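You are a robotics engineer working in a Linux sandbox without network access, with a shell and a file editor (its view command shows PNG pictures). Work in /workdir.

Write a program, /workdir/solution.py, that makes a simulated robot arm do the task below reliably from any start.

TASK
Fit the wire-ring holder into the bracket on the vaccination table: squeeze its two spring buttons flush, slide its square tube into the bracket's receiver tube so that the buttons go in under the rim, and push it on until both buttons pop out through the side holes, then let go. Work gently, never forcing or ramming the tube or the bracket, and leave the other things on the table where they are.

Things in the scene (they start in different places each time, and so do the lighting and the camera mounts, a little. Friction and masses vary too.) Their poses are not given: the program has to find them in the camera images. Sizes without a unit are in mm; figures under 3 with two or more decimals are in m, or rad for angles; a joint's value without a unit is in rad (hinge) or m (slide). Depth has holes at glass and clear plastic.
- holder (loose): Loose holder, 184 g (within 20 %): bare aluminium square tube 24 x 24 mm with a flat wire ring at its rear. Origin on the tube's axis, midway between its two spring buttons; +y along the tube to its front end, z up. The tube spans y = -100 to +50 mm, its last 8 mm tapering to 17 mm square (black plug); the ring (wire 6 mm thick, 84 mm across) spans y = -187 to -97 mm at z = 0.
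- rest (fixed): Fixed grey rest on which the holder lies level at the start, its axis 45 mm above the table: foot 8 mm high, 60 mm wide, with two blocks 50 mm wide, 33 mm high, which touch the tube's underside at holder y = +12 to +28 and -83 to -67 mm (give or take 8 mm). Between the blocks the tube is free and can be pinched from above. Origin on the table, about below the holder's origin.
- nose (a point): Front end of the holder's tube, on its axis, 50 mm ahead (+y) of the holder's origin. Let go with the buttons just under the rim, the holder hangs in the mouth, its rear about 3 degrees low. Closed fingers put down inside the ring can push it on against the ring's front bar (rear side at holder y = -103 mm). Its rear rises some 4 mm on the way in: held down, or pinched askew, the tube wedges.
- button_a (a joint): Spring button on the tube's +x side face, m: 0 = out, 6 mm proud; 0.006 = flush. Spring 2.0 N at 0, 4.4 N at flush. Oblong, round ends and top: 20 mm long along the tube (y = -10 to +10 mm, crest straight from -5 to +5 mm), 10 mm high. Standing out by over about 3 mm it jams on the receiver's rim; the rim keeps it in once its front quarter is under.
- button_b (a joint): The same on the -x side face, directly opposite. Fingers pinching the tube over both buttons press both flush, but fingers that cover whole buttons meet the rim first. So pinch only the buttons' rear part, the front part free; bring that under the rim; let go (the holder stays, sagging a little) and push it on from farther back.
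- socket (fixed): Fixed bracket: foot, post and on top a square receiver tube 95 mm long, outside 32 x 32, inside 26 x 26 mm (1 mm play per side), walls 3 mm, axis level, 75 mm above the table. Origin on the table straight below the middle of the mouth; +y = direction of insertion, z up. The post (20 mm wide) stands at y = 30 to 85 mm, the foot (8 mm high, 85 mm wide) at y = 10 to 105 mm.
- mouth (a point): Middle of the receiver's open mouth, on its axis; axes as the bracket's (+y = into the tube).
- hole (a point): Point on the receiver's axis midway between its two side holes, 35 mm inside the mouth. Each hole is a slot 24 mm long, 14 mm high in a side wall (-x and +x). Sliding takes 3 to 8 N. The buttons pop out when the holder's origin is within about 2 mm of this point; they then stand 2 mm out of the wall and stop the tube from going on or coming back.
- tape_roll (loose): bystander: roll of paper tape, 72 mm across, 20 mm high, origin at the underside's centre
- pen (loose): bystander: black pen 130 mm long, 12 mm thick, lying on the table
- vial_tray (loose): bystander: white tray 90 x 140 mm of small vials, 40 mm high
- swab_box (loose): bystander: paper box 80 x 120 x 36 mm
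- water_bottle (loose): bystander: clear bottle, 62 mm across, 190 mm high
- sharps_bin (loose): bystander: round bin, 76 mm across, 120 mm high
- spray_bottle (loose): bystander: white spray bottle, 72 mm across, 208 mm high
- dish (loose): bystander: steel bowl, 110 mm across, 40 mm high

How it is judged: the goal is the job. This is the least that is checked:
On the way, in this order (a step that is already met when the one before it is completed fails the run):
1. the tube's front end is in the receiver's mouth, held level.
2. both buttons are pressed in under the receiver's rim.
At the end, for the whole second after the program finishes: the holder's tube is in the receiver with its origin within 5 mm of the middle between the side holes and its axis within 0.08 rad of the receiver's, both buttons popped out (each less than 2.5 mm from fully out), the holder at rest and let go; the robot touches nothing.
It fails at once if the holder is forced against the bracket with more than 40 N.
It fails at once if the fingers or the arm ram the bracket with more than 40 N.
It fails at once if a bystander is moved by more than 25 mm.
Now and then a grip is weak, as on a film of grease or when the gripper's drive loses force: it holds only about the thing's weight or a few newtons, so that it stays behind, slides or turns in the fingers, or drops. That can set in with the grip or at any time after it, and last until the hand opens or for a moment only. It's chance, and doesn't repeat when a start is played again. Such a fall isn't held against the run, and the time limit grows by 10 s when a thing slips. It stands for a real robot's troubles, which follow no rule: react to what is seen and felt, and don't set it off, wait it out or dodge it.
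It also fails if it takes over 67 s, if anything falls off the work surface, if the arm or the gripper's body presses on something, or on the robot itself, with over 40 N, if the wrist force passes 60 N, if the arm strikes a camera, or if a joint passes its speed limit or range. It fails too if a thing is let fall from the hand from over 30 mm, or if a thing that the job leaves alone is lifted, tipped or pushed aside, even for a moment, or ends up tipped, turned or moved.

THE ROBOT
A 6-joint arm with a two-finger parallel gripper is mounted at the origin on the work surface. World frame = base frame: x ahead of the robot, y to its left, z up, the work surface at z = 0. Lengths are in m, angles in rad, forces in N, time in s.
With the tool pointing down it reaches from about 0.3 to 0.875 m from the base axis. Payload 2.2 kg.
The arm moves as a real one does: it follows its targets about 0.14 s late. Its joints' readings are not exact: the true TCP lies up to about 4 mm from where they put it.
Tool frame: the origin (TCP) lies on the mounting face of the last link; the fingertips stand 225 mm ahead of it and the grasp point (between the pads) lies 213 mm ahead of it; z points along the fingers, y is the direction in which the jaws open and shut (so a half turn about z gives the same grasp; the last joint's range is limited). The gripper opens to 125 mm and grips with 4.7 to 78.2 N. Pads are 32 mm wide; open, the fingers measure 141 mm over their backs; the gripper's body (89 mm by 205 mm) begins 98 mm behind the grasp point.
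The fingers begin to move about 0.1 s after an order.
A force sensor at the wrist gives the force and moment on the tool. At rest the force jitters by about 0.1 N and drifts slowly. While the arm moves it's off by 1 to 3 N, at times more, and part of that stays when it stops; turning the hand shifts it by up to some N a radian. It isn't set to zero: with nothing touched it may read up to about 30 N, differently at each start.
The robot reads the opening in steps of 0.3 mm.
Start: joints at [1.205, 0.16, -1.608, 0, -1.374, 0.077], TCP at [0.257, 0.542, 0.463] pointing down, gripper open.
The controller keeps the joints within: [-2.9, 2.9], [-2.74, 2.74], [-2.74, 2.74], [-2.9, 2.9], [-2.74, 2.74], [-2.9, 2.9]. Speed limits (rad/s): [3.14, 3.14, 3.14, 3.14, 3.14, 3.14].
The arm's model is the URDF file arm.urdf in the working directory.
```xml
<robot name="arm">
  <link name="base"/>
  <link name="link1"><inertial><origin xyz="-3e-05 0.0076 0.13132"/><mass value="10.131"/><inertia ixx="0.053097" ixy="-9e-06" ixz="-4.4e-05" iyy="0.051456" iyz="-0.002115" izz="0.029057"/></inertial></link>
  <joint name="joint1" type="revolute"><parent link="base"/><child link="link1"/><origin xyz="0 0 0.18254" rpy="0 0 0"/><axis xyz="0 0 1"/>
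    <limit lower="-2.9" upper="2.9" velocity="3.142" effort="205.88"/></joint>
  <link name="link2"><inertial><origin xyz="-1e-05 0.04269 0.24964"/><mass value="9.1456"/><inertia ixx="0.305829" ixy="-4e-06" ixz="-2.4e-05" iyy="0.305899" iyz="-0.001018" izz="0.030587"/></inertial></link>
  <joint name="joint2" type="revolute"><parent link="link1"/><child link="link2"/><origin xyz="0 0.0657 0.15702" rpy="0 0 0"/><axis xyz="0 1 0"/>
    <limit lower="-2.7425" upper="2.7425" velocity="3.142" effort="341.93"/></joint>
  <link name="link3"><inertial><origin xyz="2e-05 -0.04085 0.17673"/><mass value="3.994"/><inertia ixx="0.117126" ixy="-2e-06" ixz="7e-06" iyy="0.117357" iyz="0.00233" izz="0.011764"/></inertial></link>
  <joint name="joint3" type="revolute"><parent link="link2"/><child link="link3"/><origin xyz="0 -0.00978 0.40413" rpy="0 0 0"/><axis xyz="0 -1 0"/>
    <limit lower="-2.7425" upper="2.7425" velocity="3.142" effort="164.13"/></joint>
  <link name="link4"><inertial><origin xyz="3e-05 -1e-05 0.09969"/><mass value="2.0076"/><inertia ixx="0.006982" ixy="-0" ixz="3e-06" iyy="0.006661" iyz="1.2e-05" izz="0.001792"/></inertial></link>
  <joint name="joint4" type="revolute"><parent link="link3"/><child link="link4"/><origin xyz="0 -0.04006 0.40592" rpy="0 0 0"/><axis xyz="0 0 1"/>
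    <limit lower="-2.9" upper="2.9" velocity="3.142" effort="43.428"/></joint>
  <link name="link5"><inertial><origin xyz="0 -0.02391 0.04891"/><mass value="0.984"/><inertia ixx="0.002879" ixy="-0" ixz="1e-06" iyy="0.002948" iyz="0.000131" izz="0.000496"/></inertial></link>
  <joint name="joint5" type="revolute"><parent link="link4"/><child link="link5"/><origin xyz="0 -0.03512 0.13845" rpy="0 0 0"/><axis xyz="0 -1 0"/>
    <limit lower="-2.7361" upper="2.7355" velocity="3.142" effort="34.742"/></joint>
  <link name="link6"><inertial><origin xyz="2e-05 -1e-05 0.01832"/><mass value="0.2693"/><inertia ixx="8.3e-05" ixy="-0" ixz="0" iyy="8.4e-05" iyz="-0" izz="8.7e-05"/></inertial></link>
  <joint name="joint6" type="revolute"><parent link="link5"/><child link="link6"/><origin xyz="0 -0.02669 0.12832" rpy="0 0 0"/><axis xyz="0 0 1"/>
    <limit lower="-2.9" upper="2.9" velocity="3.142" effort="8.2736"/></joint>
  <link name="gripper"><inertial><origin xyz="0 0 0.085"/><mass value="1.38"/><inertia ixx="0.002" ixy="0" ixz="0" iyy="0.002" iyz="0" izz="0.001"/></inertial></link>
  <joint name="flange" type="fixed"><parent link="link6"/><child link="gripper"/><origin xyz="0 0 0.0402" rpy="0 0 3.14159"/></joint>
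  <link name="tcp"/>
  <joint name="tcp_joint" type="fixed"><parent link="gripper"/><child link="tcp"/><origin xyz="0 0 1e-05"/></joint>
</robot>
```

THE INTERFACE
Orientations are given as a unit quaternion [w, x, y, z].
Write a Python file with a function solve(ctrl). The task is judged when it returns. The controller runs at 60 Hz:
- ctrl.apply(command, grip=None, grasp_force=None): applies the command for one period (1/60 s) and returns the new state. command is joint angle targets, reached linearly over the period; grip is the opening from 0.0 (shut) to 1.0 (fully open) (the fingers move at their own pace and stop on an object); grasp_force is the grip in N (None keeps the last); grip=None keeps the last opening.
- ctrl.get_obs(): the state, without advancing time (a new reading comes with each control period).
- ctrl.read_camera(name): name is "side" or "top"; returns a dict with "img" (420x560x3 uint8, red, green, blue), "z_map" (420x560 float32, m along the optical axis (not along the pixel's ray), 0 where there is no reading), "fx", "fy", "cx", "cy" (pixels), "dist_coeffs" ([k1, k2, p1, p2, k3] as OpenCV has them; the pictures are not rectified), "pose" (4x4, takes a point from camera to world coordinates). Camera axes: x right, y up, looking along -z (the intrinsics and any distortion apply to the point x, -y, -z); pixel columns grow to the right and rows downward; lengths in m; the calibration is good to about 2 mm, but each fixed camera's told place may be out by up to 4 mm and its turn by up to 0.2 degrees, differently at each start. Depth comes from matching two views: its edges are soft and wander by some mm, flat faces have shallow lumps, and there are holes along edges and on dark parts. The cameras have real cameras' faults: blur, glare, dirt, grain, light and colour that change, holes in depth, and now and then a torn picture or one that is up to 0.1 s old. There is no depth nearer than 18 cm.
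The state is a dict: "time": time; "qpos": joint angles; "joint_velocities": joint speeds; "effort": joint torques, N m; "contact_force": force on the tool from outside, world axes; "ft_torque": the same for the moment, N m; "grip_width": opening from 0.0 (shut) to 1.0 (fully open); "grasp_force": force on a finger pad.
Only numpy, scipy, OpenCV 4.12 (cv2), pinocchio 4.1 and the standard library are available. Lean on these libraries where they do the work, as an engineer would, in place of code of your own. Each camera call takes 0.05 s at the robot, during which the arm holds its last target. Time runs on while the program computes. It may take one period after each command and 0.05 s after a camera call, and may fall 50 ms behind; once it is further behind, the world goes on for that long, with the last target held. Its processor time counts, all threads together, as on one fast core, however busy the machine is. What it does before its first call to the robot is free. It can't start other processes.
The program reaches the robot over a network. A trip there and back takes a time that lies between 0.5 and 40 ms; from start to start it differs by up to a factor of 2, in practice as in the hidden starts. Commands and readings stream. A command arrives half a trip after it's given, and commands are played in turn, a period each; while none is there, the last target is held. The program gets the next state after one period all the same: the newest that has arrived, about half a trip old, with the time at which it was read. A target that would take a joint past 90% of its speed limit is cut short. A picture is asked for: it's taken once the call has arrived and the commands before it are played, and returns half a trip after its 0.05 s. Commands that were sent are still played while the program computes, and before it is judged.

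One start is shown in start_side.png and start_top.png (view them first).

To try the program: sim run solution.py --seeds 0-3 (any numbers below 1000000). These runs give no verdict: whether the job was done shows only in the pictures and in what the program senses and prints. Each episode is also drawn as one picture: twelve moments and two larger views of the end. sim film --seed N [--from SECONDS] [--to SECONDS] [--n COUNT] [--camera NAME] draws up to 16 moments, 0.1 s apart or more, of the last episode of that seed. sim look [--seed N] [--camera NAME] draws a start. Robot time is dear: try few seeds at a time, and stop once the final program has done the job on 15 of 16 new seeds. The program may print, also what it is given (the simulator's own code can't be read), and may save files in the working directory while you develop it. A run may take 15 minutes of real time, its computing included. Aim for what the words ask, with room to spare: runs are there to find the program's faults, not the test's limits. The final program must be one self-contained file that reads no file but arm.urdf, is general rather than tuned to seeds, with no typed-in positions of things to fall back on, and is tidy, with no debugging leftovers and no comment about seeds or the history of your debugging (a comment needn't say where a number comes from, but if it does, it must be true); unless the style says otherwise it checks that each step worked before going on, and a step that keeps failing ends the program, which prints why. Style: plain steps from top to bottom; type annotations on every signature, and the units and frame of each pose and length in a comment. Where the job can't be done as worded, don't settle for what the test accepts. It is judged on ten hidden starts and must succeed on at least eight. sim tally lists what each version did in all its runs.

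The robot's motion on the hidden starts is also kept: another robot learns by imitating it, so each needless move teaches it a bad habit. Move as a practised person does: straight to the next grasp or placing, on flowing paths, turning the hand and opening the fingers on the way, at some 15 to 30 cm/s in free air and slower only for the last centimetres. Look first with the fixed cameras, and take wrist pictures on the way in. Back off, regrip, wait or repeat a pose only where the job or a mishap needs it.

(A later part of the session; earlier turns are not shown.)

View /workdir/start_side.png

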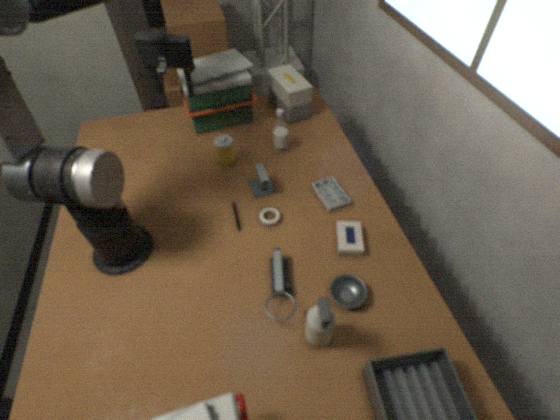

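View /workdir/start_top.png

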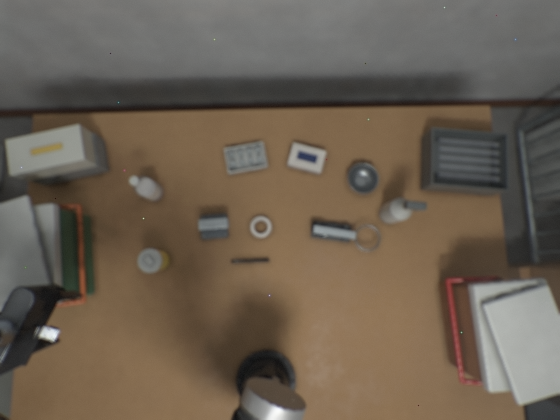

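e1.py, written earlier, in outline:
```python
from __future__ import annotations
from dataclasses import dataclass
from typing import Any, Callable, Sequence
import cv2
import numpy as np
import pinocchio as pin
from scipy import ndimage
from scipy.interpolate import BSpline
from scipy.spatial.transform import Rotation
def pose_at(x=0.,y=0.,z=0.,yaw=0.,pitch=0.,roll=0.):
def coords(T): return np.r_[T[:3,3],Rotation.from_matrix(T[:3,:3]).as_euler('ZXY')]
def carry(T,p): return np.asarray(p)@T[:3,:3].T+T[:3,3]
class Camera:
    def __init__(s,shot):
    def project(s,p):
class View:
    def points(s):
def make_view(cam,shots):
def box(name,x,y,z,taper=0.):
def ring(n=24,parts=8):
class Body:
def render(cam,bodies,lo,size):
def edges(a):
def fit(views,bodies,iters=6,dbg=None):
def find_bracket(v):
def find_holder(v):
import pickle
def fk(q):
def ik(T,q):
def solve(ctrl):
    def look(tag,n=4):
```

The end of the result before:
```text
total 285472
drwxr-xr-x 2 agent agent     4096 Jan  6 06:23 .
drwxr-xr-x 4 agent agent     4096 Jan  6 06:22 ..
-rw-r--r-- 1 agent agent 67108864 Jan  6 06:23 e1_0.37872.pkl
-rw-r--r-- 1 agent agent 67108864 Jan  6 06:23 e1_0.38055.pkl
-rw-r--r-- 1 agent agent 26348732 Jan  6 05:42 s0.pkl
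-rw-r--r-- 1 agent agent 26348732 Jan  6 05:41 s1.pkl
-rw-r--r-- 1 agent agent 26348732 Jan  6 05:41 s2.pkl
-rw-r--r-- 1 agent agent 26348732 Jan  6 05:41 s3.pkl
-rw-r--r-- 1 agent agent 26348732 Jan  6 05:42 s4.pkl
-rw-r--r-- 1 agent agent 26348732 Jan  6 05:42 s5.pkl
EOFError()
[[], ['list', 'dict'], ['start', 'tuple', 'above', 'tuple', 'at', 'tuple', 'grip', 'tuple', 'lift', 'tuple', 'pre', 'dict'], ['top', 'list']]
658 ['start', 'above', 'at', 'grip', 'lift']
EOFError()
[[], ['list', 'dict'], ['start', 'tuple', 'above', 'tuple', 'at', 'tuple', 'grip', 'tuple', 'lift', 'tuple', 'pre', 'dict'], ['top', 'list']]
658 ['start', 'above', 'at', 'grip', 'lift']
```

```bash
cd /workdir; rm data/e1_*; cat > l1.py <<'E'
from e1 import *
np.set_printoptions(precision=2,suppress=True,linewidth=200)
ims=[]
for f in ('0.37872','0.38055'):
    log,pics=pickle.load(open(f'data/r1_{f}.pkl','rb'))
    for i,(q,g,o) in enumerate(log):
        if i%12==0 or (390<i<430 and i%3==0) or (460<i<500 and i%4==0):
            A,B=fk(q),fk(o['qpos'])
            print(i,'%.2f'%o['time'],A[:3,3]*1e3,(B-A)[:3,3]*1e3,(o['qpos']-q)*1e3,o['contact_force']-log[385][2]['contact_force'],np.round((o['ft_torque']-log[385][2]['ft_torque'])*1e3),'%.1f %.1f'%(o['grip_width']*125,o['grasp_force']))
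    for c in ('side','top'):
      row=[]
      for t in ('above','at','grip','lift'):
        im=np.mean([x['img'] for x in pics[t][0][c]],0).astype(np.uint8)[...,::-1]
        row.append(cv2.resize(im[170:320,205:355] if c=='side' else im[130:280,245:395],None,fx=3,fy=3,interpolation=cv2.INTER_CUBIC))
      ims.append(np.hstack(row))
cv2.imwrite('pics/a.png',np.vstack(ims))
E
python3 l1.py
```

View /workdir/pics/a.png

View /workdir/pics/film_8_1.png

```text
0 1.82 [255.65 539.57 457.73] [0. 0. 0.] [-0.  0.  0. -0. -0.  0.] [ 1.72  0.14 -0.28] [-95. -36. -19.] 124.9 0.0
12 2.02 [256.64 537.31 457.64] [-1.52  0.93 -2.53] [ 2.91  3.8  -0.5   0.17 -0.68  4.48] [ 1.63  0.54 -1.43] [-71. -35. -29.] 106.0 0.0
24 2.23 [262.   525.14 457.18] [-5.    9.25 -0.29] [13.59 15.97 17.19  0.4  -3.54 19.63] [ 0.82  0.79 -0.17] [-33.  -9. -33.] 62.6 0.0
36 2.42 [274.02 497.81 456.13] [-9.36 20.27  0.6 ] [28.72 33.05 36.98  1.04 -4.78 43.92] [ 1.21  1.24 -0.89] [  1. -17. -34.] 60.1 0.0
48 2.62 [293.49 453.51 454.43] [-14.49  32.31   1.47] [49.44 48.66 53.38  1.97 -4.99 74.79] [ 1.3   0.85 -0.47] [  8. -13. -25.] 60.1 0.0
60 2.83 [319.99 393.26 452.12] [-19.49  43.69   2.39] [ 75.78  56.99  60.44   2.6   -3.2  110.14] [ 0.8   1.7  -0.07] [ -3. -14. -23.] 60.1 0.0
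72 3.02 [352.11 320.22 449.32] [-23.39  52.71   3.26] [105.31  52.17  54.18   2.55  -1.04 146.82] [ 0.8  -0.33  1.37] [-28. -20. -21.] 60.1 0.0
84 3.23 [387.77 239.12 446.2 ] [-25.82  58.38   3.85] [131.78  31.11  34.5    2.24  -1.63 177.98] [ 0.74 -0.59  0.12] [-20.   1. -17.] 60.1 0.0
96 3.42 [424.52 155.56 443.  ] [-26.52  60.08   4.08] [144.57  -2.05   6.15   1.66  -5.76 192.85] [0.03 0.46 0.48] [-39. -20. -21.] 60.1 0.0
108 3.62 [459.76  75.43 439.92] [-26.08  57.23   3.68] [136.63 -36.03 -24.08   0.94  -9.66 184.17] [-0.17 -0.24 -1.71] [-62.  -6. -23.] 60.1 0.0
120 3.83 [491.07   4.23 437.19] [-23.66  50.47   2.73] [111.96 -55.09 -44.78   0.17  -9.49 155.7 ] [ 2.03 -0.22 -0.08] [-62. -35. -29.] 60.1 0.0
132 4.03 [516.47 -53.54 434.97] [-19.54  40.41   2.05] [ 81.07 -57.18 -51.16  -0.67  -6.07 117.78] [ 0.09  0.77 -0.2 ] [-50. -52. -28.] 60.1 0.0
144 4.22 [534.7  -95.01 433.38] [-14.54  28.26   1.23] [ 51.67 -46.67 -45.04  -1.35  -2.43  79.12] [ 0.82 -1.31  0.06] [-66. -50. -18.] 60.1 0.0
156 4.42 [ 545.52 -119.6   432.44] [-9.37 15.96  0.42] [ 27.17 -30.12 -30.9   -1.35  -0.53  44.64] [-0.15 -0.27 -0.62] [-57. -49. -18.] 60.1 0.0
168 4.62 [ 549.94 -129.65  432.05] [-4.41  6.02  0.02] [  9.69 -13.38 -14.31  -0.71  -0.12  17.68] [ 0.58 -0.52 -0.34] [-49. -28. -13.] 60.1 0.0
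180 4.83 [ 550.55 -131.05  432.  ] [-0.93  1.09 -0.01] [ 1.68 -2.66 -2.87 -0.08 -0.12  2.73] [ 0.18  0.1  -0.62] [-19. -22.  -9.] 60.1 0.0
192 5.03 [ 550.55 -131.05  432.  ] [-0.21  0.58  0.11] [ 0.93 -0.87 -0.71  0.11 -0.2   0.1 ] [-0.06  0.37 -0.52] [ -4.   0. -21.] 60.1 0.0
204 5.22 [ 550.55 -131.05  432.  ] [-0.08  0.33  0.06] [ 0.53 -0.36 -0.27  0.11 -0.2  -0.04] [-0.01  0.22 -0.4 ] [ 11.   0. -16.] 60.1 0.0
216 5.42 [ 550.55 -131.05  431.99] [-0.05  0.11  0.01] [ 0.15 -0.1  -0.08  0.11 -0.21 -0.04] [-0.07  0.25 -0.43] [  7.  -6. -25.] 60.1 0.0
228 5.62 [ 550.55 -131.05  422.7 ] [ 0.45 -0.04  8.99] [  0.03  -5.72  11.01   0.09 -14.91  -0.03] [-0.54  0.49 -0.07] [  9.  39. -21.] 60.1 0.0
240 5.83 [ 550.55 -131.05  386.94] [ 1.03 -0.14 28.34] [  0.04 -21.82  31.02  -0.04 -48.44  -0.04] [ 0.39 -0.42  1.11] [  6.   7. -24.] 60.1 0.0
252 6.03 [ 550.55 -131.05  339.58] [ 0.49 -0.05 33.34] [  0.04 -32.48  29.98   0.02 -61.9   -0.04] [0.16 0.62 0.88] [  2.  -7. -14.] 60.1 0.0
264 6.22 [ 550.55 -131.05  307.97] [-0.16  0.03 19.68] [ -0.02 -22.38  14.57   0.08 -39.95  -0.04] [-0.58 -0.79 -0.88] [ 14.  -4. -17.] 60.1 0.0
276 6.42 [ 550.55 -131.05  302.  ] [-0.4   0.04  2.23] [-0.05 -2.34  1.91  0.05 -7.73 -0.04] [-0.48  0.15 -1.56] [ -1.   6. -18.] 60.1 0.0
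288 6.62 [ 550.55 -131.05  302.  ] [ 0.58 -0.09  1.02] [ 0.03 -0.59  1.43 -0.1  -0.3  -0.04] [0.11 0.27 0.03] [ 11. -28. -28.] 60.1 0.0
300 6.83 [ 550.55 -131.05  302.  ] [ 0.22 -0.04  0.53] [ 0.01 -0.52  0.49 -0.07 -0.04 -0.04] [ 0.11  0.38 -0.26] [ 12.  -9. -13.] 60.1 0.0
312 7.49 [ 550.55 -131.05  301.99] [ 0.   -0.    0.02] [ 0.01 -0.02  0.01 -0.07 -0.04 -0.04] [ 0.1   0.39 -0.37] [  4. -17. -11.] 60.1 0.0
324 7.69 [ 550.55 -131.05  294.96] [ 0.26 -0.04  6.5 ] [  0.04  -8.06   4.1   -0.13 -11.05  -0.04] [0.11 0.53 0.3 ] [  2. -15.  -6.] 60.1 0.0
336 7.89 [ 550.55 -131.05  275.03] [ 0.27 -0.04 14.46] [  0.04 -19.13   7.85  -0.14 -25.89  -0.04] [0.59 0.7  0.61] [  3. -15.  -4.] 60.1 0.0
348 8.09 [ 550.55 -131.05  262.56] [-0.48  0.1   6.64] [ -0.01  -9.51   2.81   0.24 -14.76  -0.04] [-0.03  0.63 -0.52] [ 14.  -8. -19.] 60.1 0.0
360 8.29 [ 550.55 -131.05  262.  ] [-0.17  0.05  0.08] [-0.01 -0.06  0.13  0.17 -1.42 -0.04] [ 0.1   0.17 -0.39] [ -1.  -4. -17.] 60.1 0.0
372 8.49 [ 550.55 -131.05  262.  ] [0.05 0.01 0.12] [-0.01 -0.1   0.16  0.16 -0.17 -0.04] [-0.1   0.1  -0.19] [ -6.  15. -15.] 60.1 0.0
384 8.69 [ 550.55 -131.05  262.  ] [0.08 0.01 0.16] [ 0.   -0.12  0.22  0.15 -0.14 -0.04] [-0.14  0.16 -0.16] [ -5.  19. -17.] 60.1 0.0
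393 9.32 [ 550.55 -131.05  262.  ] [-0.04  0.03 -0.01] [ 0.   -0.16 -0.2   0.14  0.26 -0.04] [-0.12  0.1  -0.21] [  2.   5. -14.] 60.1 0.0
396 9.37 [ 550.55 -131.05  262.  ] [-0.03  0.03 -0.02] [ 0.01 -0.14 -0.19  0.14  0.29 -0.03] [ 0.09  0.08 -0.23] [ -6.  -4. -10.] 58.0 0.0
399 9.42 [ 550.55 -131.05  262.  ] [-0.03  0.03 -0.  ] [ 0.02 -0.16 -0.19  0.14  0.28 -0.04] [-0.02  0.14 -0.1 ] [ -3.  13. -14.] 49.0 0.0
402 9.47 [ 550.55 -131.05  262.  ] [-0.02  0.03  0.  ] [ 0.01 -0.16 -0.18  0.13  0.28 -0.06] [ 0.57  0.08 -0.22] [ -3.  97. -17.] 36.6 0.6
405 9.52 [ 550.55 -131.05  262.  ] [-0.07  0.02 -0.02] [-0.04 -0.19 -0.26  0.21  0.27  0.59] [0.53 0.45 0.98] [ 63.  93. -61.] 23.9 32.9
408 9.57 [ 550.55 -131.05  262.  ] [-0.01  0.04  0.  ] [ 0.04 -0.14 -0.15  0.13  0.28 -0.03] [ 0.16 -0.1  -1.04] [-20.   6. -14.] 23.9 60.0
411 9.62 [ 550.55 -131.05  262.  ] [-0.02  0.03 -0.  ] [ 0.01 -0.15 -0.17  0.19  0.32 -0.05] [0.23 0.17 0.13] [ 47. -18. -16.] 23.9 60.0
414 9.67 [ 550.55 -131.05  262.  ] [-0.02  0.04 -0.  ] [ 0.02 -0.16 -0.19  0.16  0.32 -0.04] [ 0.04 -0.04 -0.46] [  7.  -9. -21.] 23.9 60.0
417 9.72 [ 550.55 -131.05  262.  ] [-0.02  0.03  0.02] [ 0.01 -0.16 -0.13  0.12  0.15  0.24] [-0.25 -0.12 -0.69] [-25.  60. -62.] 23.9 45.0
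420 9.77 [ 550.55 -131.05  262.  ] [-0.04  0.02  0.01] [ 0.01 -0.18 -0.19  0.08  0.22  0.07] [-0.13 -0.05 -0.13] [-50.  27. -32.] 23.9 8.6
423 9.82 [ 550.55 -131.05  262.  ] [-0.03 -0.02 -0.  ] [-0.04 -0.15 -0.18  0.03  0.28  0.02] [ 0.13 -0.19 -0.24] [-77.   8. -15.] 23.9 5.5
426 9.87 [ 550.55 -131.05  262.  ] [-0.03 -0.03 -0.01] [-0.05 -0.13 -0.17 -0.03  0.31  0.02] [ 0.06 -0.42 -0.31] [-112.   13.  -21.] 23.9 5.3
429 9.92 [ 550.55 -131.05  262.  ] [-0.01 -0.04 -0.03] [-0.06 -0.04 -0.13 -0.06  0.34  0.  ] [ 0.11 -0.38  0.05] [-127.   -5.   -8.] 23.9 5.2
432 9.97 [ 550.55 -131.05  262.  ] [ 0.   -0.05 -0.05] [-0.06 -0.   -0.12 -0.08  0.38  0.01] [ 0.06 -0.55 -0.04] [-136.   -8.  -16.] 23.9 5.2
444 10.17 [ 550.55 -131.05  262.  ] [ 0.01 -0.06 -0.05] [-0.07  0.02 -0.11 -0.1   0.38  0.01] [ 0.06 -0.54  0.19] [-138.  -11.  -15.] 23.9 5.2
456 10.84 [ 550.55 -131.05  262.03] [ 0.01 -0.05 -0.08] [-0.07  0.06 -0.12 -0.1   0.44  0.01] [ 0.24 -0.53  0.15] [-141.  -18.  -22.] 23.9 5.2
464 10.97 [ 550.55 -131.05  264.74] [ 0.01 -0.06 -2.79] [-0.07  3.9  -1.31 -0.1   5.48  0.01] [ 0.2  -0.67  0.18] [-142.  -23.  -22.] 23.9 5.2
468 11.04 [ 550.55 -131.05  268.3 ] [-0.02 -0.06 -6.33] [-0.09  8.77 -3.03 -0.07 12.16 -0.01] [ 0.47 -0.66 -0.77] [-187.  -65.  -17.] 23.9 5.2
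472 11.11 [ 550.55 -131.05  273.04] [ -0.53  -0.08 -10.05] [-0.13 13.37 -5.55 -0.58 17.76 -0.09] [ 0.4  -1.98 -1.93] [-627. -104.    1.] 23.9 5.5
476 11.18 [ 550.55 -131.05  278.34] [ -1.33   0.18 -12.45] [ 0.01 15.68 -7.87 -0.26 19.67 -0.11] [-0.68 -1.01 -1.71] [-166.  -87.   -6.] 23.9 5.2
480 11.24 [ 550.55 -131.05  283.45] [ -1.34   0.17 -12.82] [-0.1  15.92 -8.29  0.14 20.26 -0.11] [-0.46  0.67 -1.49] [24. 60.  7.] 23.9 5.2
484 11.31 [ 550.55 -131.05  287.66] [ -1.09   0.01 -11.2 ] [-0.27 13.83 -7.3   0.   17.85  0.01] [-1.01 -0.43 -0.76] [-18. 201. -27.] 23.9 5.2
488 11.38 [ 550.55 -131.05  290.47] [-0.73  0.09 -8.32] [-0.04 10.15 -5.54  0.02 13.49 -0.03] [-2.29 -0.01  0.3 ] [ 25. 333. -20.] 13.9 0.2
492 11.44 [ 550.55 -131.05  291.78] [ 0.24 -0.14 -4.65] [-0.16  5.92 -2.8  -0.03 10.69 -0.03] [ 0.42 -0.3  -0.51] [  9. -19. -11.] 3.4 0.1
496 11.51 [ 550.55 -131.05  292.  ] [ 0.54 -0.06 -1.56] [ 0.03  2.09 -0.8   0.01  5.92 -0.04] [ 0.41  0.34 -0.15] [ 17. -30. -24.] 0.9 0.0
504 11.64 [ 550.55 -131.05  292.  ] [ 0.05 -0.02 -0.18] [-0.05  0.06 -0.3   0.09  1.15 -0.04] [0.03 0.22 0.09] [ 12.   1. -16.] 0.3 0.0
516 11.84 [ 550.55 -131.05  292.  ] [-0.1  -0.03 -0.2 ] [-0.1   0.09 -0.31  0.06  0.3  -0.04] [ 0.2   0.1  -0.33] [ 16. -16. -16.] 0.3 0.0
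528 12.04 [ 550.55 -131.05  292.  ] [-0.13 -0.05 -0.21] [-0.13  0.11 -0.31  0.04  0.19 -0.04] [ 0.39  0.1  -0.54] [  0. -26. -14.] 0.3 0.0
540 12.72 [ 550.38 -129.66  292.  ] [ 0.18 -1.44 -0.  ] [-2.49  1.2   1.44  0.06 -0.38 -5.85] [ 0.18  0.36 -0.48] [  2. -12. -17.] 0.3 0.0
552 12.92 [ 548.79 -116.99  292.  ] [  2.1  -11.25   1.23] [-19.28   7.75  11.82  -0.18  -2.02 -42.92] [ 0.6  -0.87 -0.2 ] [-68. -44. -11.] 0.3 0.0
564 13.12 [545.24 -88.64 292.  ] [  2.78 -21.83   0.72] [-38.7   14.41  18.48  -0.13  -4.94 -92.69] [-0.26 -0.04 -0.01] [-82.  -5.  -8.] 0.3 0.0
576 13.32 [540.41 -50.   292.  ] [  3.87 -28.55   0.99] [ -52.18   15.2    19.73   -0.04   -4.87 -126.17] [ 0.72 -0.58 -0.25] [-51.  -3. -21.] 0.3 0.0
588 13.52 [535.57 -11.35 292.  ] [  3.89 -27.66   1.19] [ -51.85   10.26   14.3     0.09   -4.07 -126.4 ] [ 0.08  1.55 -0.34] [-26.  -9. -17.] 0.3 0.0
600 13.72 [532.02  17.   292.  ] [  2.88 -19.51   1.3 ] [-37.11   4.17   7.54   0.2   -3.18 -92.49] [ 0.6   1.47 -0.6 ] [ -6. -24. -19.] 0.3 0.0
612 13.92 [530.44  29.67 292.  ] [ 1.37 -7.99  1.32] [-15.36   0.38   3.27   0.24  -2.63 -41.17] [ 0.57  0.29 -0.44] [-11.  -6.  -3.] 0.3 0.0
624 14.12 [530.26  31.05 292.  ] [ 0.38 -0.76  0.88] [-1.57 -0.62  1.2   0.15 -1.32 -5.78] [ 1.39  0.58 -0.16] [-41. -17. -25.] 0.3 0.0
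636 14.32 [530.26  31.05 292.  ] [ 0.12 -0.41  0.49] [-0.81 -0.62  0.36  0.04 -0.52 -0.29] [ 1.22  0.34 -0.16] [-71. -16. -19.] 0.3 0.0
648 14.52 [530.26  31.05 292.  ] [ 0.07 -0.39  0.38] [-0.75 -0.61  0.12  0.01 -0.22  0.03] [ 1.25  0.21 -0.15] [-96. -30. -17.] 0.3 0.0
0 1.27 [255.65 539.57 457.73] [0. 0. 0.] [-0.  0.  0.  0.  0.  0.] [-0.96 -0.67 -0.12] [ 23.  19. -46.] 124.9 0.0
12 1.47 [256.47 537.11 457.64] [-1.35  1.11 -2.53] [ 2.75  4.38  0.14  0.16 -0.75  3.92] [-0.82 -0.36 -1.24] [ 17.  20. -56.] 106.0 0.0
24 1.67 [260.87 523.83 457.17] [-4.25 10.11 -0.31] [12.97 18.66 20.09  0.36 -3.7  16.82] [-1.47  0.51 -0.23] [ 71.  40. -51.] 62.6 0.0
36 1.87 [270.76 494.02 456.13] [-7.76 22.1   0.61] [27.57 38.89 43.04  0.95 -4.96 37.96] [-1.29  0.55  1.35] [ 98.  45. -41.] 60.1 0.0
48 2.07 [286.79 445.71 454.43] [-11.93  35.2    1.55] [48.23 58.31 62.6   1.82 -4.46 65.79] [-1.25  0.58 -0.4 ] [ 91.  51. -45.] 60.1 0.0
60 2.27 [308.59 379.99 452.12] [-16.07  47.59   2.54] [76.04 70.72 72.1   2.63 -0.9  99.72] [-0.01  0.36  0.46] [ 77.  45. -48.] 60.1 0.0
72 2.47 [335.02 300.33 449.31] [-19.13  57.55   3.47] [109.96  68.96  66.81   2.59   4.76 138.4 ] [-0.76 -0.39 -0.29] [ 63.  40. -30.] 60.1 0.0
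84 2.67 [364.36 211.87 446.2 ] [-20.91  63.89   4.1 ] [144.18  47.12  45.92   2.33   6.42 175.62] [-0.65  0.39  1.42] [ 35.  34. -21.] 60.1 0.0
96 2.87 [394.59 120.73 443.  ] [-21.43  65.73   4.33] [164.55   7.21  13.92   1.77  -0.42 197.51] [-0.28  0.85 -0.58] [ 17.  35. -12.] 60.1 0.0
108 3.07 [423.59  33.33 439.92] [-21.21  62.65   4.24] [158.24 -35.75 -19.94   0.97 -11.42 191.42] [-0.77 -0.6  -0.19] [-11. -41.  -2.] 60.1 0.0
120 3.27 [449.35 -44.33 437.19] [-19.75  55.37   2.92] [129.14 -61.69 -45.5    0.31 -14.16 160.44] [-0.08 -0.09 -0.99] [-31. -17.  -8.] 60.1 0.0
132 3.47 [ 470.25 -107.33  434.97] [-16.47  44.48   2.29] [ 92.04 -65.3  -53.64  -0.54 -10.71 118.9 ] [-0.28 -0.45 -0.06] [-55. -12.   2.] 60.1 0.0
144 3.67 [ 485.26 -152.56  433.38] [-12.46  31.29   1.48] [ 57.77 -53.35 -47.64  -1.22  -5.7   78.22] [-0.74 -0.48 -0.99] [-60. -13.   2.] 60.1 0.0
156 3.87 [ 494.16 -179.39  432.44] [-8.27 17.88  0.7 ] [ 30.11 -34.47 -32.74  -1.4   -2.33  43.48] [-0.51 -0.63 -0.96] [-54. -11.  11.] 60.1 0.0
168 4.07 [ 497.79 -190.35  432.05] [-3.97  6.96  0.25] [ 10.87 -15.33 -15.    -0.66  -0.74  17.07] [ 0.02  0.09 -0.25] [-62. -26.   1.] 60.1 0.0
180 4.27 [ 498.3  -191.87  432.  ] [-0.85  1.3   0.04] [ 1.92 -3.04 -3.   -0.06 -0.28  2.64] [-0.09 -0.28 -0.24] [-17.  -4.   7.] 60.1 0.0
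192 4.47 [ 498.3  -191.87  432.  ] [-0.15  0.61  0.13] [ 0.99 -0.99 -0.74  0.12 -0.22  0.1 ] [-0.56  0.19 -0.45] [13. 20. 15.] 60.1 0.0
204 4.67 [ 498.3  -191.87  432.  ] [-0.02  0.33  0.07] [ 0.55 -0.41 -0.28  0.12 -0.09 -0.04] [-0.58 -0.01 -0.44] [-2. 13. 12.] 60.1 0.0
216 4.87 [ 498.3  -191.87  431.99] [-0.01  0.11  0.01] [ 0.16 -0.11 -0.08  0.12 -0.05 -0.03] [-0.44  0.11 -0.35] [-3.  6. -5.] 60.1 0.0
228 5.07 [ 498.3  -191.87  422.7 ] [ 0.43 -0.09  9.  ] [  0.03  -5.89  11.21   0.1  -15.37  -0.03] [-1.05  0.09  0.12] [ 3. 55.  4.] 60.1 0.0
240 5.27 [ 498.3  -191.87  386.94] [ 0.99 -0.27 28.27] [  0.04 -22.52  31.56  -0.03 -49.81  -0.03] [-0.09  0.08  0.14] [ 2. 31.  6.] 60.1 0.0
252 5.47 [ 498.3  -191.87  339.58] [ 0.51 -0.12 33.41] [  0.05 -33.92  30.78   0.02 -64.03  -0.04] [-0.44 -0.06  0.07] [ 6. -5.  7.] 60.1 0.0
264 5.67 [ 498.3  -191.87  307.97] [-0.13  0.03 19.81] [ -0.03 -23.6   15.08   0.08 -41.6   -0.04] [-0.05 -0.48 -1.32] [15. 12.  2.] 60.1 0.0
276 5.87 [ 498.3  -191.87  302.  ] [-0.4   0.1   2.25] [-0.05 -2.48  1.98  0.06 -8.09 -0.04] [-0.37 -0.04 -1.29] [ 1. 10. 21.] 60.1 0.0
288 6.07 [ 498.3  -191.87  302.  ] [ 0.57 -0.16  0.96] [ 0.03 -0.53  1.42 -0.09 -0.33 -0.04] [-0.18 -0.1   0.05] [-5. -8. 10.] 60.1 0.0
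300 6.27 [ 498.3  -191.87  302.  ] [ 0.21 -0.07  0.48] [-0.   -0.47  0.48 -0.07 -0.06 -0.03] [-0.71  0.07 -0.2 ] [-1. 18. -0.] 60.1 0.0
312 6.94 [ 498.3  -191.87  301.99] [ 0.02 -0.01  0.04] [ 0.01 -0.02  0.05 -0.06 -0.02 -0.04] [-0.46  0.18 -0.19] [ 2. 16.  4.] 60.1 0.0
324 7.14 [ 498.3  -191.87  294.96] [ 0.22 -0.06  6.45] [  0.04  -8.45   4.13  -0.12 -11.56  -0.04] [-0.58  0.26  0.49] [ 5. 16.  2.] 60.1 0.0
336 7.34 [ 498.3  -191.87  275.03] [ 0.25 -0.07 14.43] [  0.04 -20.11   8.06  -0.14 -27.08  -0.04] [-0.86 -0.24  0.45] [12.  1.  4.] 60.1 0.0
348 7.54 [ 498.3  -191.87  262.56] [-0.47  0.13  6.7 ] [ -0.04 -10.09   2.95   0.12 -15.47  -0.03] [-0.92 -0.03 -0.61] [15.  5. 11.] 60.1 0.0
360 7.74 [ 498.3  -191.87  262.  ] [-0.17  0.07  0.1 ] [-0.   -0.08  0.15  0.15 -1.49 -0.03] [-0.26 -0.21  0.04] [13. 17.  9.] 60.1 0.0
372 7.94 [ 498.3  -191.87  262.  ] [ 0.07 -0.    0.15] [-0.01 -0.12  0.19  0.13 -0.18 -0.03] [-0.29 -0.13 -0.01] [14. 13. -3.] 60.1 0.0
384 8.14 [ 498.3  -191.87  262.  ] [ 0.1  -0.01  0.18] [ 0.01 -0.14  0.25  0.12 -0.15 -0.03] [-0.19 -0.02  0.14] [13. 16. 11.] 60.1 0.0
393 8.78 [ 498.3  -191.87  262.  ] [0.03 0.01 0.05] [ 0.01 -0.17 -0.06  0.11  0.25 -0.04] [-0.39 -0.11 -0.08] [-1.  9. 24.] 60.1 0.0
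396 8.82 [ 498.3  -191.87  262.  ] [0.03 0.02 0.05] [ 0.01 -0.16 -0.07  0.12  0.25 -0.03] [-0.37 -0.14  0.03] [12. 17.  5.] 58.0 0.0
399 8.88 [ 498.3  -191.87  262.  ] [0.02 0.02 0.05] [ 0.01 -0.16 -0.07  0.11  0.24 -0.03] [-0.38 -0.11  0.11] [15. 10.  4.] 49.0 0.0
402 8.93 [ 498.3  -191.87  262.  ] [0.   0.02 0.05] [ 0.01 -0.16 -0.06  0.07  0.1  -0.18] [ 0.28 -0.15 -0.19] [ 50. 226.  20.] 36.6 1.1
405 8.97 [ 498.3  -191.87  262.  ] [0.03 0.01 0.04] [-0.03 -0.2  -0.11  0.24  0.42  0.25] [ 0.18  0.1  -0.37] [81.  5. -2.] 23.9 30.4
408 9.03 [ 498.3  -191.87  262.  ] [0.06 0.04 0.04] [ 0.05 -0.14 -0.05  0.19  0.36 -0.06] [-0.13 -0.12 -1.57] [ 17. -18.   6.] 23.9 60.0
411 9.07 [ 498.3  -191.87  262.  ] [0.05 0.03 0.04] [ 0.04 -0.13 -0.05  0.18  0.33 -0.02] [-0.23 -0.05 -0.64] [ 36. -32.   6.] 23.9 60.0
414 9.12 [ 498.3  -191.87  262.  ] [0.04 0.03 0.04] [ 0.02 -0.16 -0.09  0.21  0.38 -0.03] [-0.23  0.13 -0.39] [ 59. -69.   5.] 23.9 60.0
417 9.18 [ 498.3  -191.87  262.  ] [0.05 0.03 0.04] [ 0.04 -0.13 -0.05  0.18  0.34 -0.01] [-0.08 -0.04 -0.35] [ 48. -29.   4.] 23.9 60.0
420 9.22 [ 498.3  -191.87  262.  ] [0.04 0.03 0.04] [ 0.03 -0.15 -0.08  0.2   0.36 -0.03] [-0.05  0.04 -0.59] [ 46. -30.  17.] 23.9 60.0
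423 9.28 [ 498.3  -191.87  262.  ] [0.05 0.03 0.04] [ 0.03 -0.12 -0.04  0.18  0.32 -0.02] [-0.21  0.07 -0.24] [ 50. -22.   3.] 23.9 60.0
426 9.32 [ 498.3  -191.87  262.  ] [0.07 0.03 0.04] [ 0.04 -0.07  0.02  0.18  0.26 -0.01] [-0.29  0.15  0.34] [ 82. -13.   9.] 23.9 60.0
429 9.38 [ 498.3  -191.87  262.  ] [0.07 0.03 0.03] [ 0.04 -0.05  0.04  0.17  0.25 -0.01] [-0.3  -0.03  0.49] [ 85. -13.  -4.] 23.9 60.0
432 9.43 [ 498.3  -191.87  262.  ] [0.07 0.03 0.03] [ 0.04 -0.04  0.04  0.17  0.24 -0.01] [-0.33  0.24  0.45] [79.  8.  0.] 23.9 60.0
444 9.62 [ 498.3  -191.87  262.  ] [0.07 0.03 0.03] [ 0.05 -0.03  0.05  0.18  0.23 -0.01] [-0.23  0.15  0.62] [80.  1.  7.] 23.9 60.0
456 10.31 [ 498.3  -191.87  262.03] [0.07 0.03 0.  ] [ 0.04  0.01  0.03  0.18  0.28 -0.01] [-0.35  0.23  0.54] [79.  6. 11.] 23.9 60.0
464 10.44 [ 498.3  -191.87  264.74] [ 0.07  0.03 -2.71] [ 0.04  4.06 -1.19  0.18  5.57 -0.01] [-0.19  0.17  0.67] [88.  4. -1.] 23.9 60.0
468 10.51 [ 498.3  -191.87  268.3 ] [ 0.04  0.03 -6.25] [ 0.02  9.18 -3.    0.21 12.63 -0.04] [ 0.25 -0.1  -1.18] [ 21. -76.  11.] 23.9 60.0
472 10.57 [ 498.3  -191.87  273.04] [ -0.87   0.26 -10.32] [-0.07 14.18 -6.07  0.36 17.56 -0.03] [-0.5   0.07 -3.46] [42. 33.  6.] 23.9 60.0
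476 10.64 [ 498.3  -191.87  278.34] [ -1.64   0.52 -12.83] [-0.01 16.78 -8.52  0.38 20.11 -0.03] [-0.57 -0.28 -3.35] [40. 39.  8.] 23.9 60.0
480 10.71 [ 498.3  -191.87  283.45] [ -1.51   0.47 -13.08] [-0.02 16.89 -8.9   0.34 21.29 -0.03] [-0.69 -0.29 -2.26] [19. 49.  9.] 23.9 60.0
484 10.78 [ 498.3  -191.87  287.66] [ -0.75   0.27 -11.16] [ 0.02 14.58 -7.34  0.27 20.13 -0.04] [-0.81  0.56 -2.02] [28.  0.  6.] 23.9 60.0
488 10.84 [ 498.3  -191.87  290.47] [-0.11  0.09 -8.08] [ 0.04 10.68 -5.13  0.24 16.36 -0.04] [-0.55  0.49 -1.37] [ 18. -16.  10.] 23.9 60.0
492 10.91 [ 498.3  -191.87  291.78] [ 0.15  0.01 -4.74] [ 0.04  6.23 -3.04  0.23 10.83 -0.04] [-0.03  0.19 -1.26] [30. -8.  1.] 23.9 60.0
496 10.97 [ 498.3  -191.87  292.  ] [ 0.21  0.01 -1.95] [ 0.06  2.43 -1.39  0.25  5.58 -0.04] [-0.04 -0.03 -1.18] [29. -1. -2.] 23.9 60.0
504 11.11 [ 498.3  -191.87  292.  ] [-0.05  0.07 -0.32] [ 0.03  0.13 -0.51  0.31  1.05 -0.04] [-0.22  0.12 -2.06] [21.  8. -1.] 23.9 60.0
516 11.31 [ 498.3  -191.87  292.  ] [-0.19  0.11 -0.34] [ 0.01  0.18 -0.48  0.32  0.14 -0.04] [-0.26  0.   -2.23] [20. 23. -3.] 23.9 60.0
528 11.51 [ 498.3  -191.87  292.  ] [-0.02  0.06 -0.16] [ 0.01  0.2  -0.08  0.32  0.15 -0.04] [-0.1  -0.23 -2.31] [23. 25. -3.] 23.9 60.0
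540 12.19 [ 498.92 -189.43  292.  ] [-0.65 -2.43  0.04] [-4.73  0.59  0.76  0.   -0.3  -1.61] [-0.15 -0.24 -2.15] [19. -4.  2.] 23.9 60.0
552 12.39 [ 504.66 -167.14  292.  ] [ -4.29 -19.3    0.87] [-37.04   3.73   6.    -0.7   -0.99 -11.  ] [-0.31 -1.62 -2.1 ] [-87.  61.   7.] 23.9 60.0
564 12.59 [ 517.48 -117.27  292.  ] [ -9.16 -37.84   0.73] [-73.27   0.88   2.47  -0.67  -1.4  -23.47] [-0.17 -0.34 -2.18] [-82.  61.   9.] 23.9 60.0
576 12.79 [534.97 -49.28 292.  ] [-12.83 -49.61   0.66] [-94.24 -14.21 -14.81  -0.51   0.48 -29.61] [-1.51 -1.34 -1.22] [-46. 101.  21.] 23.9 60.0
588 12.99 [552.45  18.7  292.  ] [-12.44 -48.25   0.61] [-86.57 -28.47 -31.77  -0.31   4.53 -24.74] [ 0.76 -0.77 -1.5 ] [ 58. -14.  45.] 23.9 60.0
600 13.19 [565.28  68.57 292.  ] [ -9.09 -33.88   0.35] [-56.63 -28.17 -32.84  -0.1    5.68 -14.05] [-0.16  1.92 -1.46] [140. -28.  53.] 23.9 60.0
612 13.39 [571.01  90.86 292.  ] [ -4.3  -13.51  -0.03] [-21.27 -14.1  -17.16   0.02   3.62  -5.06] [-0.21  2.58 -2.53] [189. -36.  55.] 23.9 60.0
624 13.59 [571.64  93.3  292.  ] [-0.77 -1.56 -0.16] [-2.26 -1.96 -2.76 -0.18  0.55 -0.65] [-0.02  0.78 -2.33] [102. -28.  65.] 23.9 60.0
636 13.79 [571.64  93.3  292.  ] [-0.2  -0.97 -0.  ] [-1.46 -0.65 -0.84 -0.34 -0.17 -0.01] [ 0.03  0.53 -2.42] [ 18. -10.  61.] 23.9 60.0
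648 13.99 [571.64  93.3  292.  ] [-0.03 -0.69  0.05] [-1.07 -0.33 -0.32 -0.33 -0.17  0.01] [ 0.08  0.6  -2.28] [ 29. -14.  61.] 23.9 60.0
```

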